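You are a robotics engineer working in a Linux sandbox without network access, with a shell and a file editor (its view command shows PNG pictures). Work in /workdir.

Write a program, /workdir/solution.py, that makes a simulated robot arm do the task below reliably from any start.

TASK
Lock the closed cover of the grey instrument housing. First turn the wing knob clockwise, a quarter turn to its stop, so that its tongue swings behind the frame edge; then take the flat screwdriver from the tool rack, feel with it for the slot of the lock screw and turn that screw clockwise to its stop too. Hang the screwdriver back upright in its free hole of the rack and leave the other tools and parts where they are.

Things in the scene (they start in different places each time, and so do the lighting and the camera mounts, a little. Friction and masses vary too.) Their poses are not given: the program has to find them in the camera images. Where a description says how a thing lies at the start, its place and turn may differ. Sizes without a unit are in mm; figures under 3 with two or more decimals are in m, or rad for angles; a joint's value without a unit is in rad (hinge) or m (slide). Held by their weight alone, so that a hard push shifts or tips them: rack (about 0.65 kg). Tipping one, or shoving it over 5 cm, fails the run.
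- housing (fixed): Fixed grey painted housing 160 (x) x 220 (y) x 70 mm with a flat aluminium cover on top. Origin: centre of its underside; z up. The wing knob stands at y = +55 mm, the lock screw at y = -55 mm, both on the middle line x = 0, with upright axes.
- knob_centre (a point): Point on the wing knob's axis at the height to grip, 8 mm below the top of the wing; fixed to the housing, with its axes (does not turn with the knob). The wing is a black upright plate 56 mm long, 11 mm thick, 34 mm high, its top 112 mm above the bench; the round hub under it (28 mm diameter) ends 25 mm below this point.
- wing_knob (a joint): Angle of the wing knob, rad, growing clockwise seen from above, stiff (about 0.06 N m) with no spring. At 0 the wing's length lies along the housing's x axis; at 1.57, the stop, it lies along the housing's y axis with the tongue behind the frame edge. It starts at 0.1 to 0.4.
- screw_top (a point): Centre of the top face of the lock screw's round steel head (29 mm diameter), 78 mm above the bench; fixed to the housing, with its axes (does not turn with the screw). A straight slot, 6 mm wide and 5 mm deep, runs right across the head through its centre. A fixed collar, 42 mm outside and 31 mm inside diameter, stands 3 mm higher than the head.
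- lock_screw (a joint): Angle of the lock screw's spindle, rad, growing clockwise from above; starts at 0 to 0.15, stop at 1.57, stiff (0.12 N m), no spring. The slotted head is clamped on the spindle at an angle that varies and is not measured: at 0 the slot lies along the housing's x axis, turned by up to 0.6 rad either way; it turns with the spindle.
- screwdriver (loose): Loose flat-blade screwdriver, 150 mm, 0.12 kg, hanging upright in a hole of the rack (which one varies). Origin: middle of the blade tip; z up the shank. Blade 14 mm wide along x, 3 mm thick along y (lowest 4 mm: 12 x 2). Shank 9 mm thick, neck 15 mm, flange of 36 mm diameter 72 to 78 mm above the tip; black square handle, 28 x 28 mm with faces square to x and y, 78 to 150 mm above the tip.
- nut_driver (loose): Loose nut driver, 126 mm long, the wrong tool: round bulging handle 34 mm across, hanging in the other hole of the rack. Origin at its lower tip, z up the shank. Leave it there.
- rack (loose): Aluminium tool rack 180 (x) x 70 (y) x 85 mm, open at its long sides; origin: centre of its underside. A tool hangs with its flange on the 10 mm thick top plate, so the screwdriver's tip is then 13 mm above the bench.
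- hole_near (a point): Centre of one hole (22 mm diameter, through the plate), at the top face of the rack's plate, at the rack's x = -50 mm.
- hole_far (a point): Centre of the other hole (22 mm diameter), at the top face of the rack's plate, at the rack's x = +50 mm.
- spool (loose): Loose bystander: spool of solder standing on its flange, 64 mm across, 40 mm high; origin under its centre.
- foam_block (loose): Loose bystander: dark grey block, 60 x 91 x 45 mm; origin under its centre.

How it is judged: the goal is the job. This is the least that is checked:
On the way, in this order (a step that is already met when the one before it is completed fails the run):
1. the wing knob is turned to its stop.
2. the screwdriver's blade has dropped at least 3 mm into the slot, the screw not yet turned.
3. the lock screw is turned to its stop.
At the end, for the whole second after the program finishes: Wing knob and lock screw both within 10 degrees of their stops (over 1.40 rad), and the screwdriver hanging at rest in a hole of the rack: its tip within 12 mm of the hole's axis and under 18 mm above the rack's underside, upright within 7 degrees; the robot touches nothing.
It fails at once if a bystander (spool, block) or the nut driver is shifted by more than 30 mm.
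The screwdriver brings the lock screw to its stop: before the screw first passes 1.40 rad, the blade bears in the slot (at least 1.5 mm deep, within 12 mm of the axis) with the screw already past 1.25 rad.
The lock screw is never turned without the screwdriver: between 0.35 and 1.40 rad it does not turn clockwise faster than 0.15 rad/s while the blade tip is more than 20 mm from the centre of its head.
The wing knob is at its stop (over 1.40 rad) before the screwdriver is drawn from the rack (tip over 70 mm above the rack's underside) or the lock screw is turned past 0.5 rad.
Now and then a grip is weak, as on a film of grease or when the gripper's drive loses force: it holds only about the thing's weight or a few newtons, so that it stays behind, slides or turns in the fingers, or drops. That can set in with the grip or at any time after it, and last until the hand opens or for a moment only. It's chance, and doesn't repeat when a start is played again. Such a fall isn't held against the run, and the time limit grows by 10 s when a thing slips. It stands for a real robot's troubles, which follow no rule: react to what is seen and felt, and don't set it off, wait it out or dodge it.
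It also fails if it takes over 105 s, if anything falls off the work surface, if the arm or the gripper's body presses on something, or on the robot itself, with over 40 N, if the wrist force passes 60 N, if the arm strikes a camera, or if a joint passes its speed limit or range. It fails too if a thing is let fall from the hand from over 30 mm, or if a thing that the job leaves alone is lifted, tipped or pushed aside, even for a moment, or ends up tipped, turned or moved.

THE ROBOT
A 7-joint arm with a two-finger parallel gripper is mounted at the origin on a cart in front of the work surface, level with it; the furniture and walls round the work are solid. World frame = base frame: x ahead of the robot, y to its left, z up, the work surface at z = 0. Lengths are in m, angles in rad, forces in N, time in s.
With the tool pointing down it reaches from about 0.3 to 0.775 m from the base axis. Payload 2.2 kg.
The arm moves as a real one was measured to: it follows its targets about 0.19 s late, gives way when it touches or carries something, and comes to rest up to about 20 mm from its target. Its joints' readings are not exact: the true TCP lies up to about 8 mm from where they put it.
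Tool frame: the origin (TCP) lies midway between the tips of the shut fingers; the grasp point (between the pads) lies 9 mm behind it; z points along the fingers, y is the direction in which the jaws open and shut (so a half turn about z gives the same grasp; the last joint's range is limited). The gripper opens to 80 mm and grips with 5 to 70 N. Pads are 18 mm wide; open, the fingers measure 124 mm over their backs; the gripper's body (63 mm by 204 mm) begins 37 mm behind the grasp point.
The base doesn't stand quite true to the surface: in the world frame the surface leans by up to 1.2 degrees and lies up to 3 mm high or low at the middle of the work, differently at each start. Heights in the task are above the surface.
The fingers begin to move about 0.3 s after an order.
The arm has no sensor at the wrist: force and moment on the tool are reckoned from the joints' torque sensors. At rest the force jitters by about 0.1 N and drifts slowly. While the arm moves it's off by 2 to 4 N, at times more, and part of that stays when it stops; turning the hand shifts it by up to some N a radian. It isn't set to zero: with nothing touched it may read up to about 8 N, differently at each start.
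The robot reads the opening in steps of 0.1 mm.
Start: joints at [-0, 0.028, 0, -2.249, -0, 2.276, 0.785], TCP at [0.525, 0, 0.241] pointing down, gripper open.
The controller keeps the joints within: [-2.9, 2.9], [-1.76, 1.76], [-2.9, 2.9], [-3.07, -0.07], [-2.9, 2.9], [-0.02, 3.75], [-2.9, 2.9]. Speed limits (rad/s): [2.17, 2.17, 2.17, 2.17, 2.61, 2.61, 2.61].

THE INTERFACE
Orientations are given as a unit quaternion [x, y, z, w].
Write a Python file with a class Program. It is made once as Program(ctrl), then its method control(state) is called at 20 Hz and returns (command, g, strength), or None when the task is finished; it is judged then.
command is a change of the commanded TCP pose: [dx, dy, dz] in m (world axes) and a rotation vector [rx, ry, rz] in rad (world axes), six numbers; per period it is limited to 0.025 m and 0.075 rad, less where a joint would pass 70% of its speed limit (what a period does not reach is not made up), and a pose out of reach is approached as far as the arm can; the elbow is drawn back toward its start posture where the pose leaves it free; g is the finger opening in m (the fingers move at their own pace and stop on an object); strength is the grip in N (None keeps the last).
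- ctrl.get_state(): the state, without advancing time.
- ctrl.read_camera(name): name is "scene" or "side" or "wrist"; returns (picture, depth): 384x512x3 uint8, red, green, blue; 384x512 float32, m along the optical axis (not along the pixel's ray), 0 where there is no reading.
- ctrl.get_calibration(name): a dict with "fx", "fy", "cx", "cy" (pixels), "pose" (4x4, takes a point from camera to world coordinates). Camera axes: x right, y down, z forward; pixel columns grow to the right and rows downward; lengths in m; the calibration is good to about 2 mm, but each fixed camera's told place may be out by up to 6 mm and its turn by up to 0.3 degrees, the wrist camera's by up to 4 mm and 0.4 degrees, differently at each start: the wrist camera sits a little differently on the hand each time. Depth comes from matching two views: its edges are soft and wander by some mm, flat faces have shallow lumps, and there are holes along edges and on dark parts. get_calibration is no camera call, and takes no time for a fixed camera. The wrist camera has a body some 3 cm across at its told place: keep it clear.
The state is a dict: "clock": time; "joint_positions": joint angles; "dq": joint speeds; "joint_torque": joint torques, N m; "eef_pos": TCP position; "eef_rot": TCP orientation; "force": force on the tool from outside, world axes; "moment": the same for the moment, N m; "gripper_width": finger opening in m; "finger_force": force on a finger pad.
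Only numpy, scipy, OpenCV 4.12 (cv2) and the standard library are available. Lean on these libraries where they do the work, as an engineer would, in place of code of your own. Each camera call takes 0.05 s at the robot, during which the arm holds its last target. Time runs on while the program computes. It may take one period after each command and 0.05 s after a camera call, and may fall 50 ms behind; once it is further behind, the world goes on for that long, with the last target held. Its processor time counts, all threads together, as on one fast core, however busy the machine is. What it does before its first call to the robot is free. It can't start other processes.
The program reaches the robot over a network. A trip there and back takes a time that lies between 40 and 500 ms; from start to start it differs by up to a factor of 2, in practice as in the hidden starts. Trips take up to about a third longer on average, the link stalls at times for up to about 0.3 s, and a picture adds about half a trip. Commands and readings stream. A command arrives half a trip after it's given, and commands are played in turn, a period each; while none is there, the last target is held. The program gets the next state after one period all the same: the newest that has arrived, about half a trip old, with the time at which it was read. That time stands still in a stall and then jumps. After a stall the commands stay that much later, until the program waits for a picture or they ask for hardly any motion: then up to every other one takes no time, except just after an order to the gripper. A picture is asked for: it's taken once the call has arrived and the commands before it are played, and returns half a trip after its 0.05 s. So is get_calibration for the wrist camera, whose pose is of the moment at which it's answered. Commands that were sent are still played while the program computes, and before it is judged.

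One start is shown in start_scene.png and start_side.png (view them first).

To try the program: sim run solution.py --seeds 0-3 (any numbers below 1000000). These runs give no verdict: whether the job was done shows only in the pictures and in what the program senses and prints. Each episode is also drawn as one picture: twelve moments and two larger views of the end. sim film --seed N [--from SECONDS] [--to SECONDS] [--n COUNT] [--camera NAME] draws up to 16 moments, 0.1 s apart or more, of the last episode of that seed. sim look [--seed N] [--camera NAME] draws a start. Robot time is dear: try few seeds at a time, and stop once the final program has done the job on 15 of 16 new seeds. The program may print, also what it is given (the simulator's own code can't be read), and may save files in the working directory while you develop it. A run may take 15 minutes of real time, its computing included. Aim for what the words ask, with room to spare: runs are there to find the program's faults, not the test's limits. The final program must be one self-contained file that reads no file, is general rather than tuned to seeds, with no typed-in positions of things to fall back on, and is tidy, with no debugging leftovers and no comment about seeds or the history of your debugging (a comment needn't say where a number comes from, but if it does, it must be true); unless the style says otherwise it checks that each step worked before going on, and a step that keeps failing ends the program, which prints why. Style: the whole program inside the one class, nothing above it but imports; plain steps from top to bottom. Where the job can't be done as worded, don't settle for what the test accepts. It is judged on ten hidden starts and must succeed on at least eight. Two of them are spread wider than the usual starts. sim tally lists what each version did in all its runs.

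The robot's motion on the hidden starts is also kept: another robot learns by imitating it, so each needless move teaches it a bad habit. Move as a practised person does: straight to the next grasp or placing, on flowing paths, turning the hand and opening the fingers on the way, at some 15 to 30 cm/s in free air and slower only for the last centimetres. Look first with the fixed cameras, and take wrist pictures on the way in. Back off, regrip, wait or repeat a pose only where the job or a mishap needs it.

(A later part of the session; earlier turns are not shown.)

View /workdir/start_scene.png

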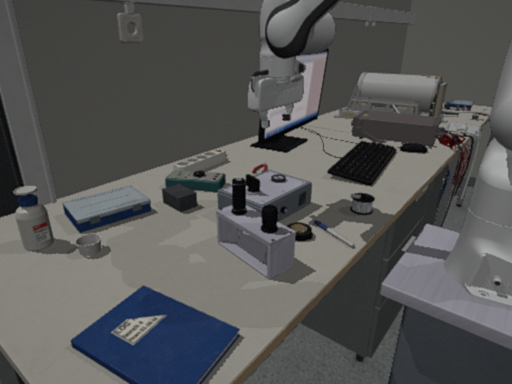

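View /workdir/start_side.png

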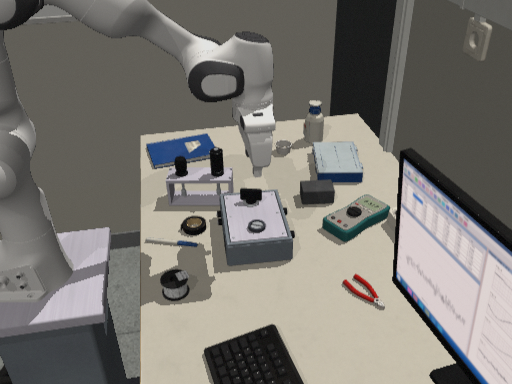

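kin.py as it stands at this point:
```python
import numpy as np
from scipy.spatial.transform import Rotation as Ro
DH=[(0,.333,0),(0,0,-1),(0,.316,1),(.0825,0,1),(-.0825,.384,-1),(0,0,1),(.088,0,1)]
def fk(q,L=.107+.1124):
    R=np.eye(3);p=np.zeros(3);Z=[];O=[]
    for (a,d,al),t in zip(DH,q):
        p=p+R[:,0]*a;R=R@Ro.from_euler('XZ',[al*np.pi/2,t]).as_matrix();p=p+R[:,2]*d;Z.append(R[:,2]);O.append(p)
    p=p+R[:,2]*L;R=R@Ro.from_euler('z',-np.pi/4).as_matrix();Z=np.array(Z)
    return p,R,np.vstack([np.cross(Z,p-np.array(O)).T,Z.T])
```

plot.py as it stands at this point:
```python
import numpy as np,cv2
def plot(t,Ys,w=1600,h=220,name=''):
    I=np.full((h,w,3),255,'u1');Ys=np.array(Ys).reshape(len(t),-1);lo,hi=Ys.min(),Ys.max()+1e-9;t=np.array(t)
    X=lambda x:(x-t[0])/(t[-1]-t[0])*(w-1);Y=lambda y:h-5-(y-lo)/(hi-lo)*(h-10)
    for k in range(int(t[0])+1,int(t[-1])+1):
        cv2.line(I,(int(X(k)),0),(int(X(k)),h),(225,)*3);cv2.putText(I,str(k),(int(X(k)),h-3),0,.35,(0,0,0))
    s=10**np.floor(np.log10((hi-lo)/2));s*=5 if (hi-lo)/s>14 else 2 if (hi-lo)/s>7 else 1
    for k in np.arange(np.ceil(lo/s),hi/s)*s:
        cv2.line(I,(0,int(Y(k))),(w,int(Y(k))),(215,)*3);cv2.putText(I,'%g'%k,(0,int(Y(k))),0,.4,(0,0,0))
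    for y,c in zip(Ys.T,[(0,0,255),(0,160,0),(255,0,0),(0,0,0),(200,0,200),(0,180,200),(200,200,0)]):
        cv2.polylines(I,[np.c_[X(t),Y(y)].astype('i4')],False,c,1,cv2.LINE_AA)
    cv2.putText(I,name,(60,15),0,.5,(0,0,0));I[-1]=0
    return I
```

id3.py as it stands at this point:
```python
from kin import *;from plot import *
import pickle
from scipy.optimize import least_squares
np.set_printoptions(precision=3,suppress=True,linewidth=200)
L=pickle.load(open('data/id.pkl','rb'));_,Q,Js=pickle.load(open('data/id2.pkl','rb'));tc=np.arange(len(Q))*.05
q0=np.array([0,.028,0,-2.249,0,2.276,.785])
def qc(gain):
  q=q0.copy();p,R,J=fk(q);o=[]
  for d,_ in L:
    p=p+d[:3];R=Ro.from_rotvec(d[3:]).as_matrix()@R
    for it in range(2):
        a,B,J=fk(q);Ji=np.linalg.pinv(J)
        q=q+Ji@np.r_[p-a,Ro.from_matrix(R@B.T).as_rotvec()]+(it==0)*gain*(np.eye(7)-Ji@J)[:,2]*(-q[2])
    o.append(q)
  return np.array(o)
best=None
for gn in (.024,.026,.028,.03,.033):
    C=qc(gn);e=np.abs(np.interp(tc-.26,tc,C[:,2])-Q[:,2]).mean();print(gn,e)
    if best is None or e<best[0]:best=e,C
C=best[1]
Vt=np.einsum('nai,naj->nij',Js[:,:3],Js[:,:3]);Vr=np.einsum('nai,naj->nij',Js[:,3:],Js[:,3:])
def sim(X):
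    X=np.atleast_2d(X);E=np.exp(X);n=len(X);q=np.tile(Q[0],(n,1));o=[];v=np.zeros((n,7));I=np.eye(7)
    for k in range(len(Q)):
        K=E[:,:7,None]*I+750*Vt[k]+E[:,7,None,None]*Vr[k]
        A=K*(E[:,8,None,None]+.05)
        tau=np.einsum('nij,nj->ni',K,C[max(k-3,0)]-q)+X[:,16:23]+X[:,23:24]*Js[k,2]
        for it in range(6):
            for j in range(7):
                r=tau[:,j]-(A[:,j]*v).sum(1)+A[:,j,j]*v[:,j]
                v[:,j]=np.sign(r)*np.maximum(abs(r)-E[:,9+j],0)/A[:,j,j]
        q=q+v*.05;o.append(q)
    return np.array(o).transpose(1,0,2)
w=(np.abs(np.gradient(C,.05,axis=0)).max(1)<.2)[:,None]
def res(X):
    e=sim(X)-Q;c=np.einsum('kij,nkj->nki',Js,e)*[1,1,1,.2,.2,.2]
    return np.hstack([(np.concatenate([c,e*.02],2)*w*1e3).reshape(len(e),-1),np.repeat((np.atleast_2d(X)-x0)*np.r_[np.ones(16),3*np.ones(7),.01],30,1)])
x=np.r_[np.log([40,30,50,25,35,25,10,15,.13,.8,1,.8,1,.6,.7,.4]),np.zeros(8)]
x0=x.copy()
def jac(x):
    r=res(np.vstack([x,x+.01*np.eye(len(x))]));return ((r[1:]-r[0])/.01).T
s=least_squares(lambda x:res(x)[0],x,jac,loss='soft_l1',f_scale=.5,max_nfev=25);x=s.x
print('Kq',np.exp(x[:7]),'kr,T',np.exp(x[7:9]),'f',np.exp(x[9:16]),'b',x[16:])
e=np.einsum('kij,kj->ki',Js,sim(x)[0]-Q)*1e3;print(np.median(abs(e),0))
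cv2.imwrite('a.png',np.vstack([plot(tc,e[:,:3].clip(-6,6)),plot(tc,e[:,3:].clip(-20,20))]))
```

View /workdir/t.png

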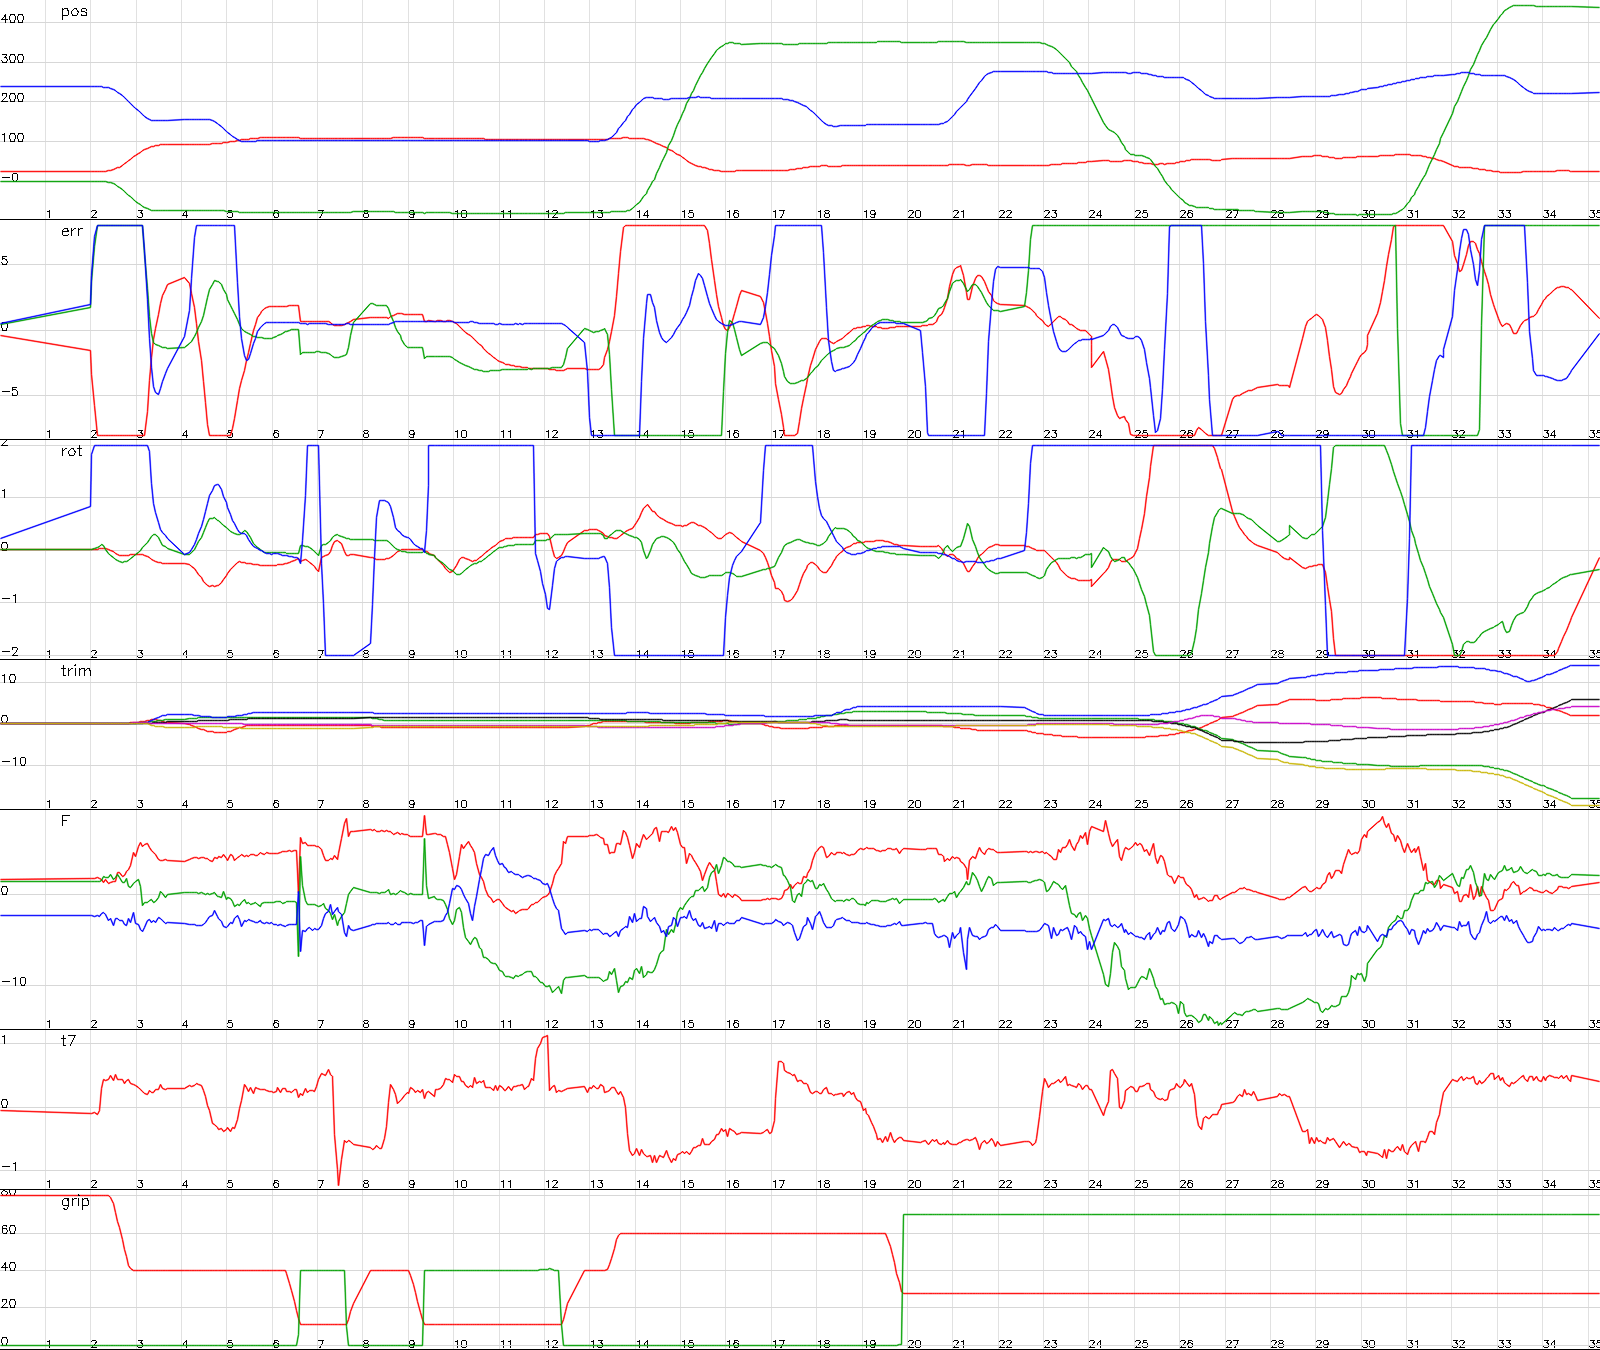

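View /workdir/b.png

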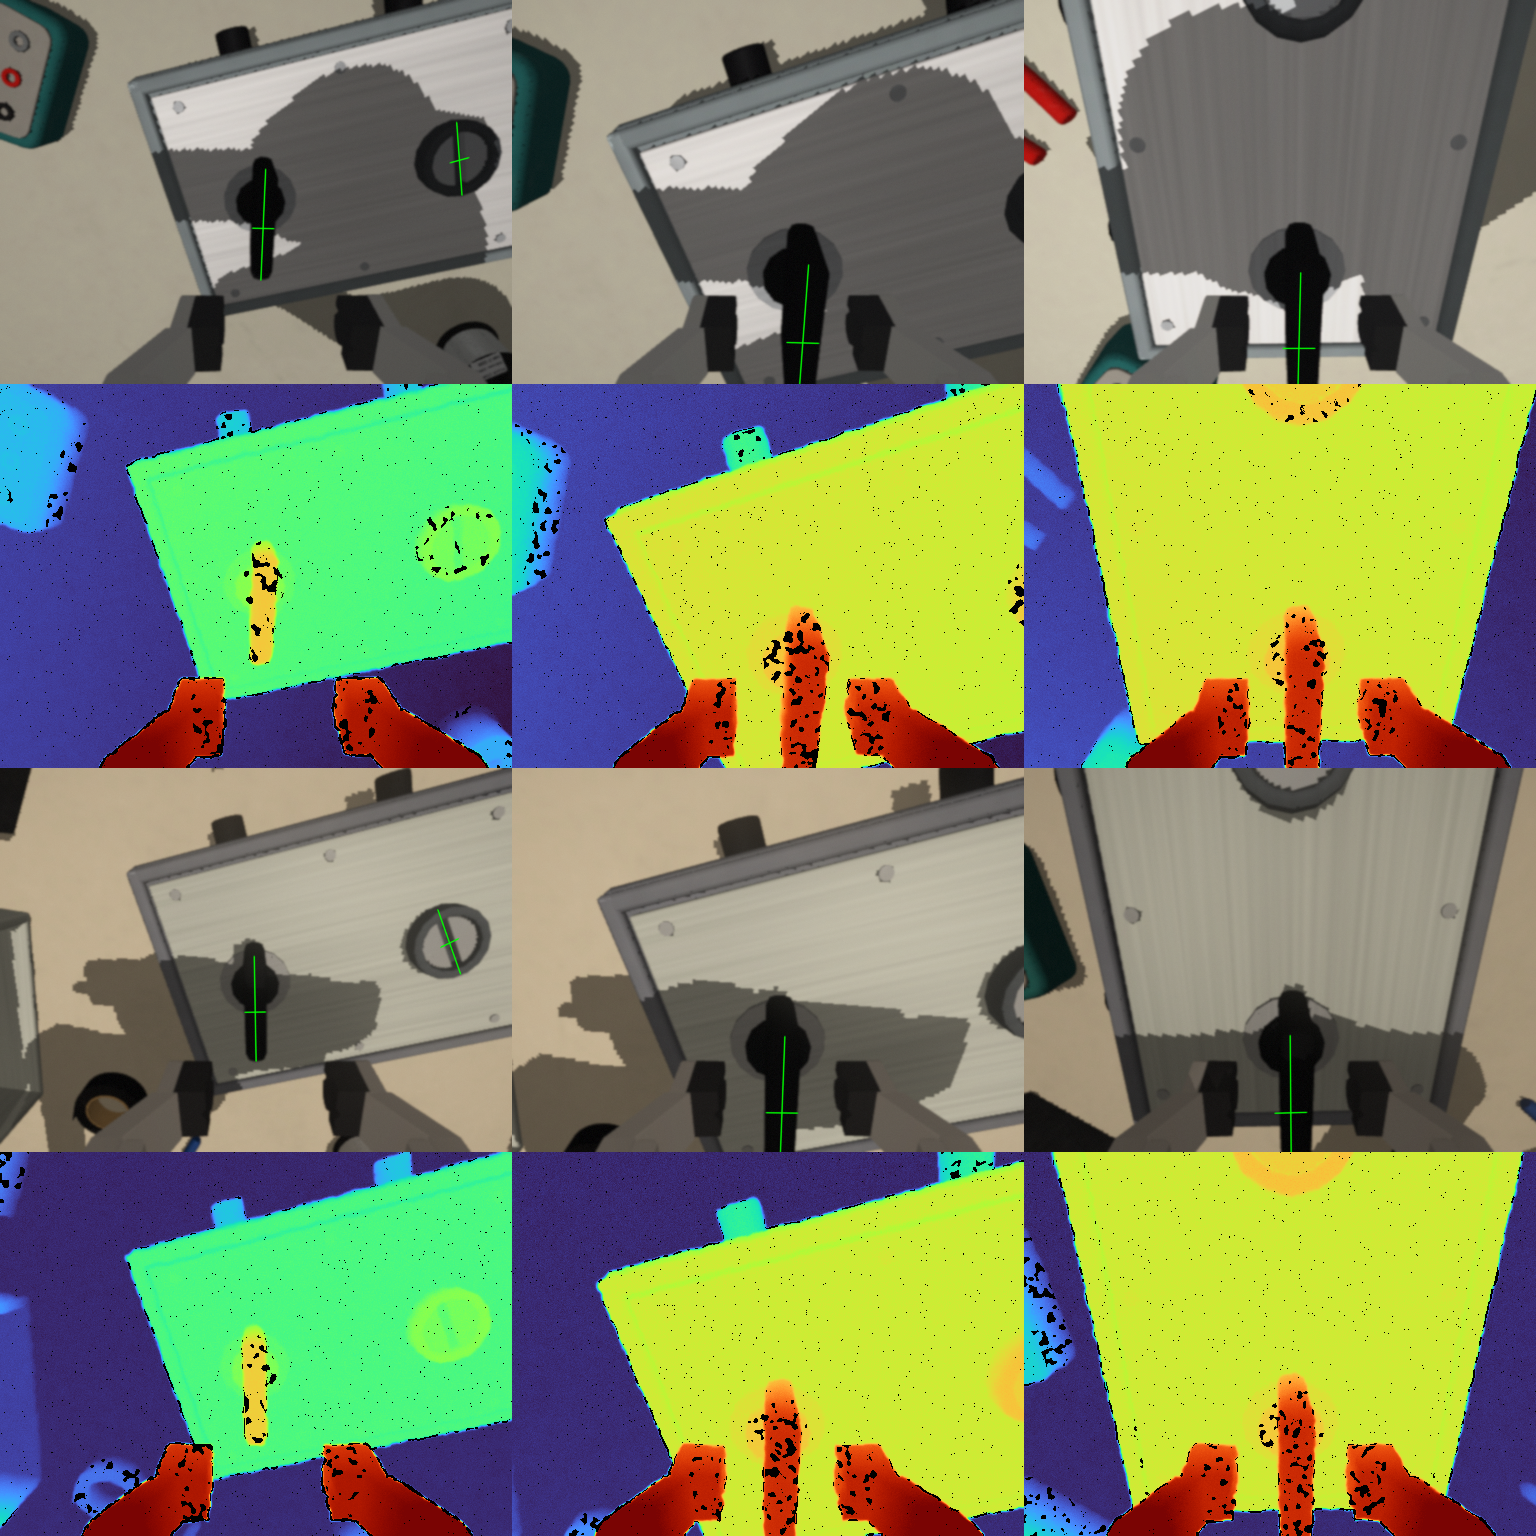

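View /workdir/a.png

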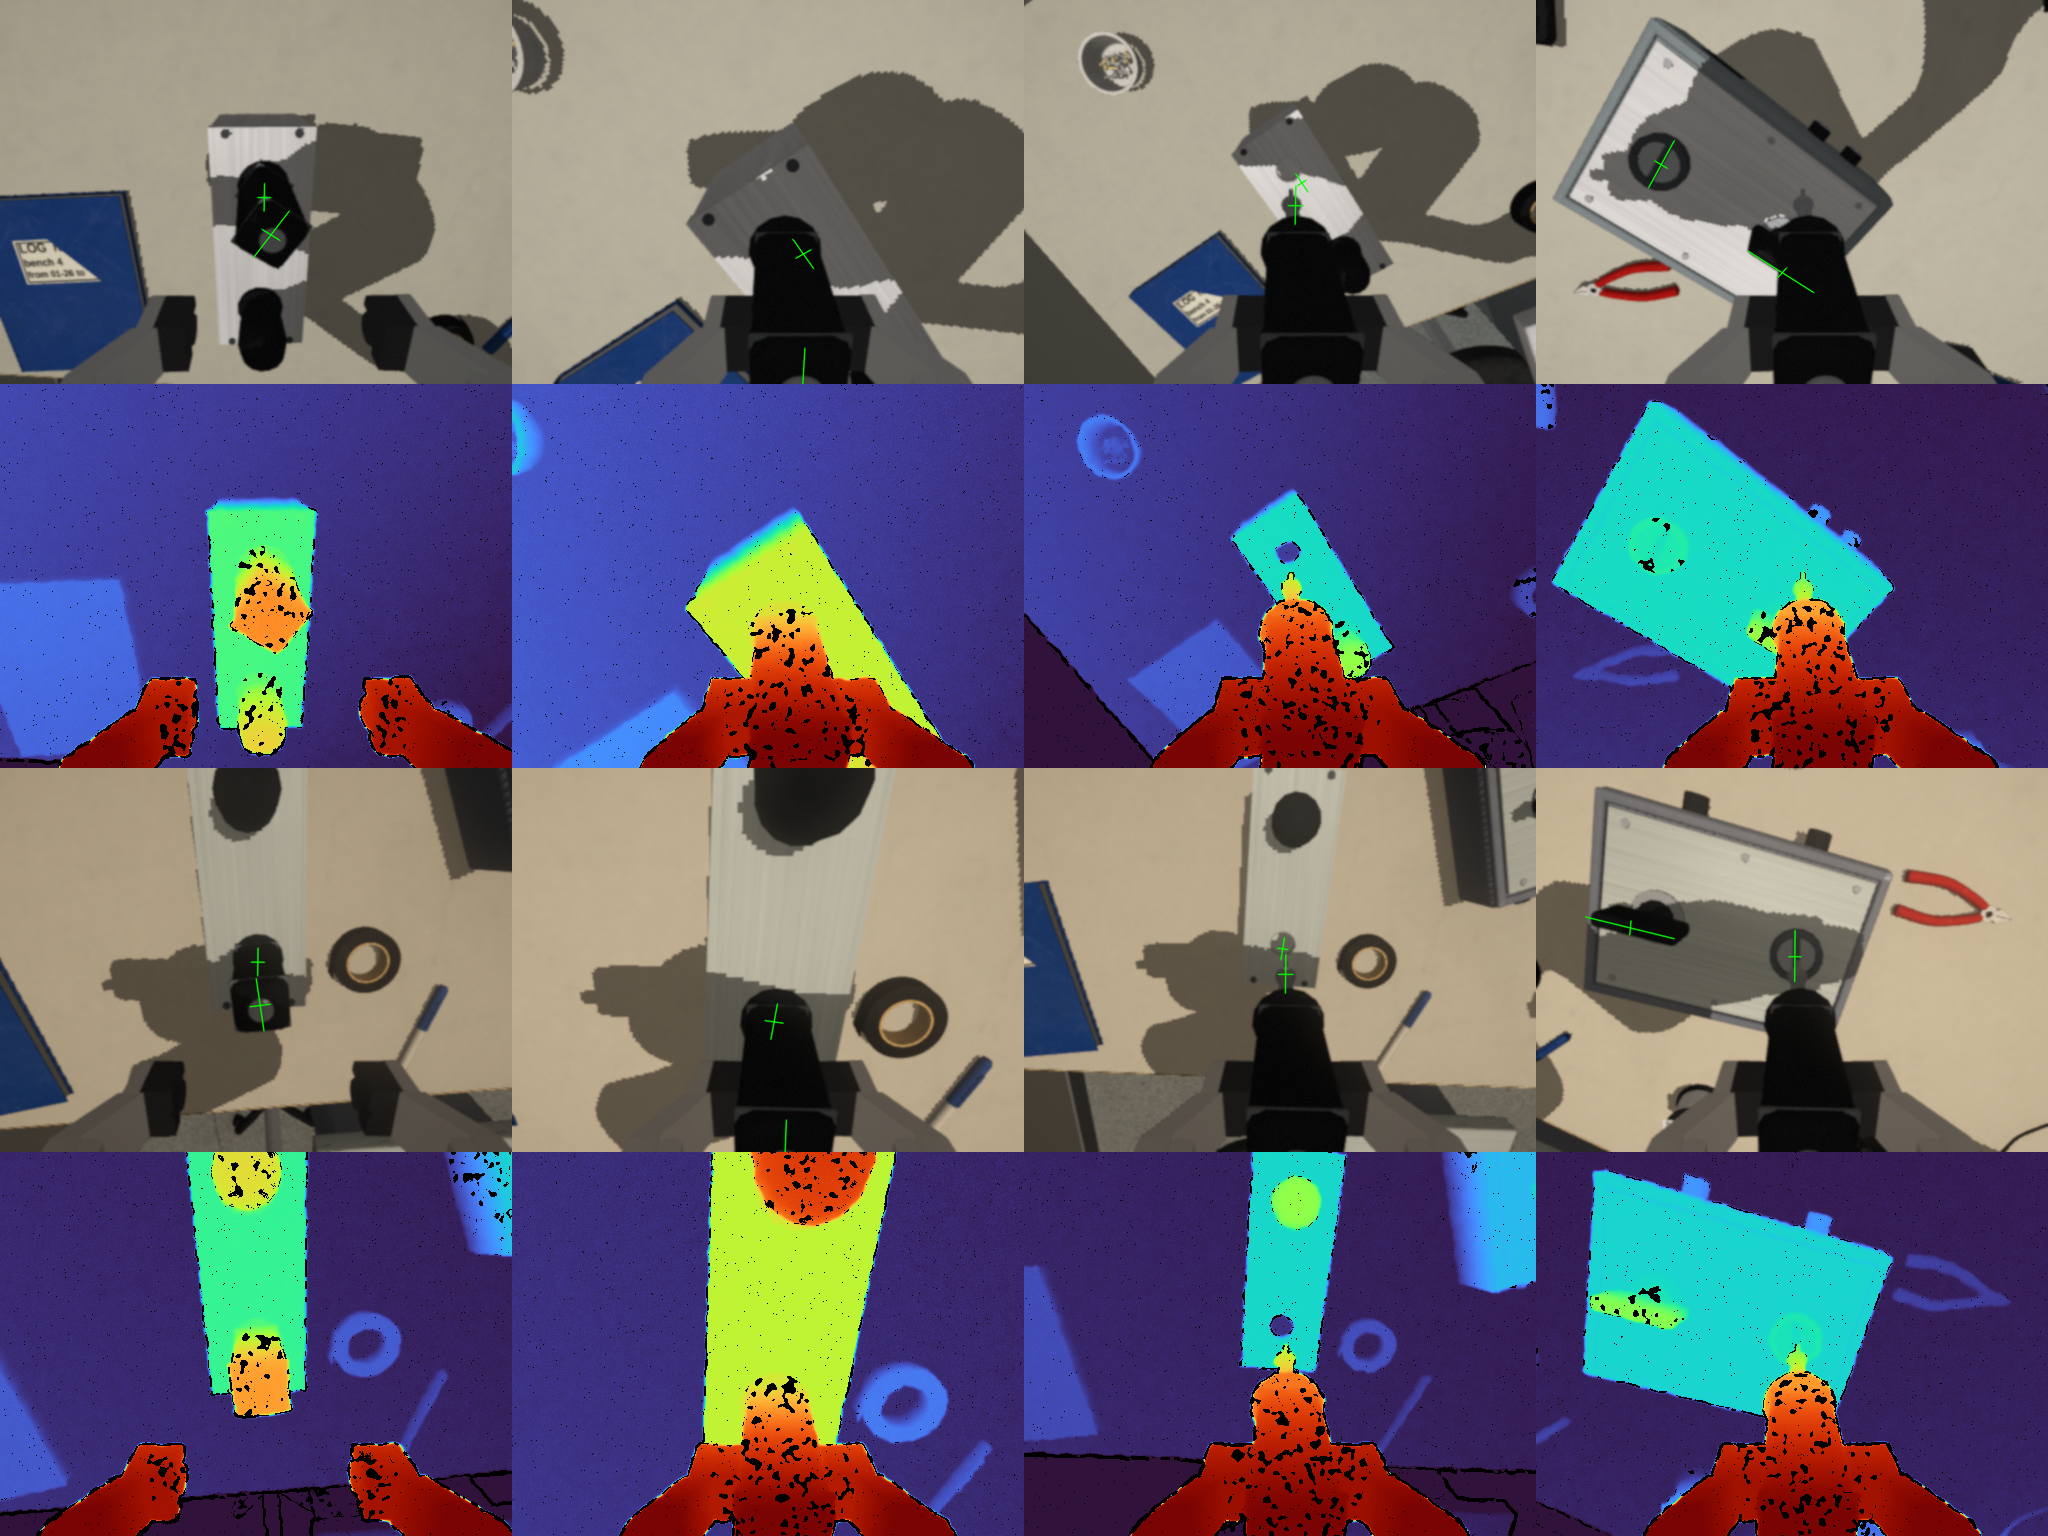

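```bash
cd /workdir; cat >> kin.py <<'E'
MS=[4.97,.647,3.23,3.59,1.226,1.667,.735+.8];CM=np.array([[.0039,.002,-.0476],[-.003,-.0287,.0035],[.0275,.039,-.0665],[-.053,.104,.0275],[-.012,.041,-.038],[.06,-.014,-.0105],[.005,-.002,.105]])
IN=[.02,.02,.03,.025,.025,.004,.008]
def dyn(q):
    R=np.eye(3);p=np.zeros(3);Z=np.zeros((7,3));O=np.zeros((7,3));M=np.zeros((7,7));g=np.zeros(7);G=[]
    for i,((a,d,al),t) in enumerate(zip(DH,q)):
        p=p+R[:,0]*a;R=R@Ro.from_euler('XZ',[al*np.pi/2,t]).as_matrix();p=p+R[:,2]*d;Z[i]=R[:,2];O[i]=p
        J=np.cross(Z,p+R@CM[i]-O);M+=MS[i]*J@J.T+IN[i]*Z@Z.T;g+=9.81*MS[i]*J[:,2]
        G+=[J[:,2]*9.81]+[np.cross(Z,R[:,k])[:,2] for k in range(3)]
    return M,g,np.array(G).T
E
cat > id4.py <<'E'
from kin import *;from plot import *
import pickle
np.set_printoptions(precision=2,suppress=True,linewidth=200)
L=pickle.load(open('data/id.pkl','rb'));g=lambda k:np.array([l[1][k] for l in L]);t=g('clock');Q=g('joint_positions');dQ=g('dq');T=g('joint_torque')
exec(open('id3.py').read().split('q0=')[1].split('best=None')[0].join(['q0=','']))
C=qc(.031);tc=np.arange(len(t))*.05
Js=np.array([fk(q)[2] for q in Q]);D=[dyn(q) for q in Q];G0=np.array([d[1] for d in D]);G=np.array([d[2] for d in D])
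for Lx in (.107,.2194):
 Js=np.array([fk(q,Lx)[2] for q in Q])
 for dl in (.1,):
  E=np.array([np.interp(t-dl,tc,C[:,j]) for j in range(7)]).T-Q
  Vt=np.einsum('nai,naj->nij',Js[:,:3],Js[:,:3]);Vr=np.einsum('nai,naj->nij',Js[:,3:],Js[:,3:]);I=np.eye(7)
  f=lambda e:np.concatenate([e[:,:,None]*I,Vt@e[:,:,None],Vr@e[:,:,None]],2)
  A=np.concatenate([f(E),f(-dQ),np.ones_like(E)[:,:,None]*I,G],2);y=T-G0
  w=np.ones(y.shape)
  for it in range(12):
    x=np.linalg.lstsq((A*w[...,None]).reshape(-1,A.shape[2]),(y*w).ravel(),rcond=1e-6)[0];r=y-A@x;w=1/np.sqrt(1+(r/.1)**2)
  print(Lx,dl,np.median(abs(r),0),'\nK',x[:9],'D',x[9:18])
fr=y-A[...,18:]@x[18:]
cv2.imwrite('a.png',np.vstack([plot(t,np.c_[fr[:,j].clip(-4,4),np.tanh(dQ[:,j]*50),(fr-r)[:,j].clip(-4,4)],w=1900) for j in range(7)]))
E
python3 id4.py
```

View /workdir/a.png

```text
0.107 0.1 [0.45 0.27 0.45 0.22 0.17 0.15 0.18] 
K [ 30.23  18.14  13.42  26.39  29.01  29.6   13.24 307.99   8.19] D [ 2.94  2.49  0.74  5.98  2.89  6.08  2.26 53.69  1.85]
0.2194 0.1 [0.52 0.27 0.52 0.21 0.15 0.14 0.18] 
K [ 50.23  30.43   8.12  26.1   29.8   27.92  15.69 215.99   3.7 ] D [ 8.95  4.2   2.64  5.58  3.78  5.43  3.14 32.38  0.47]
```

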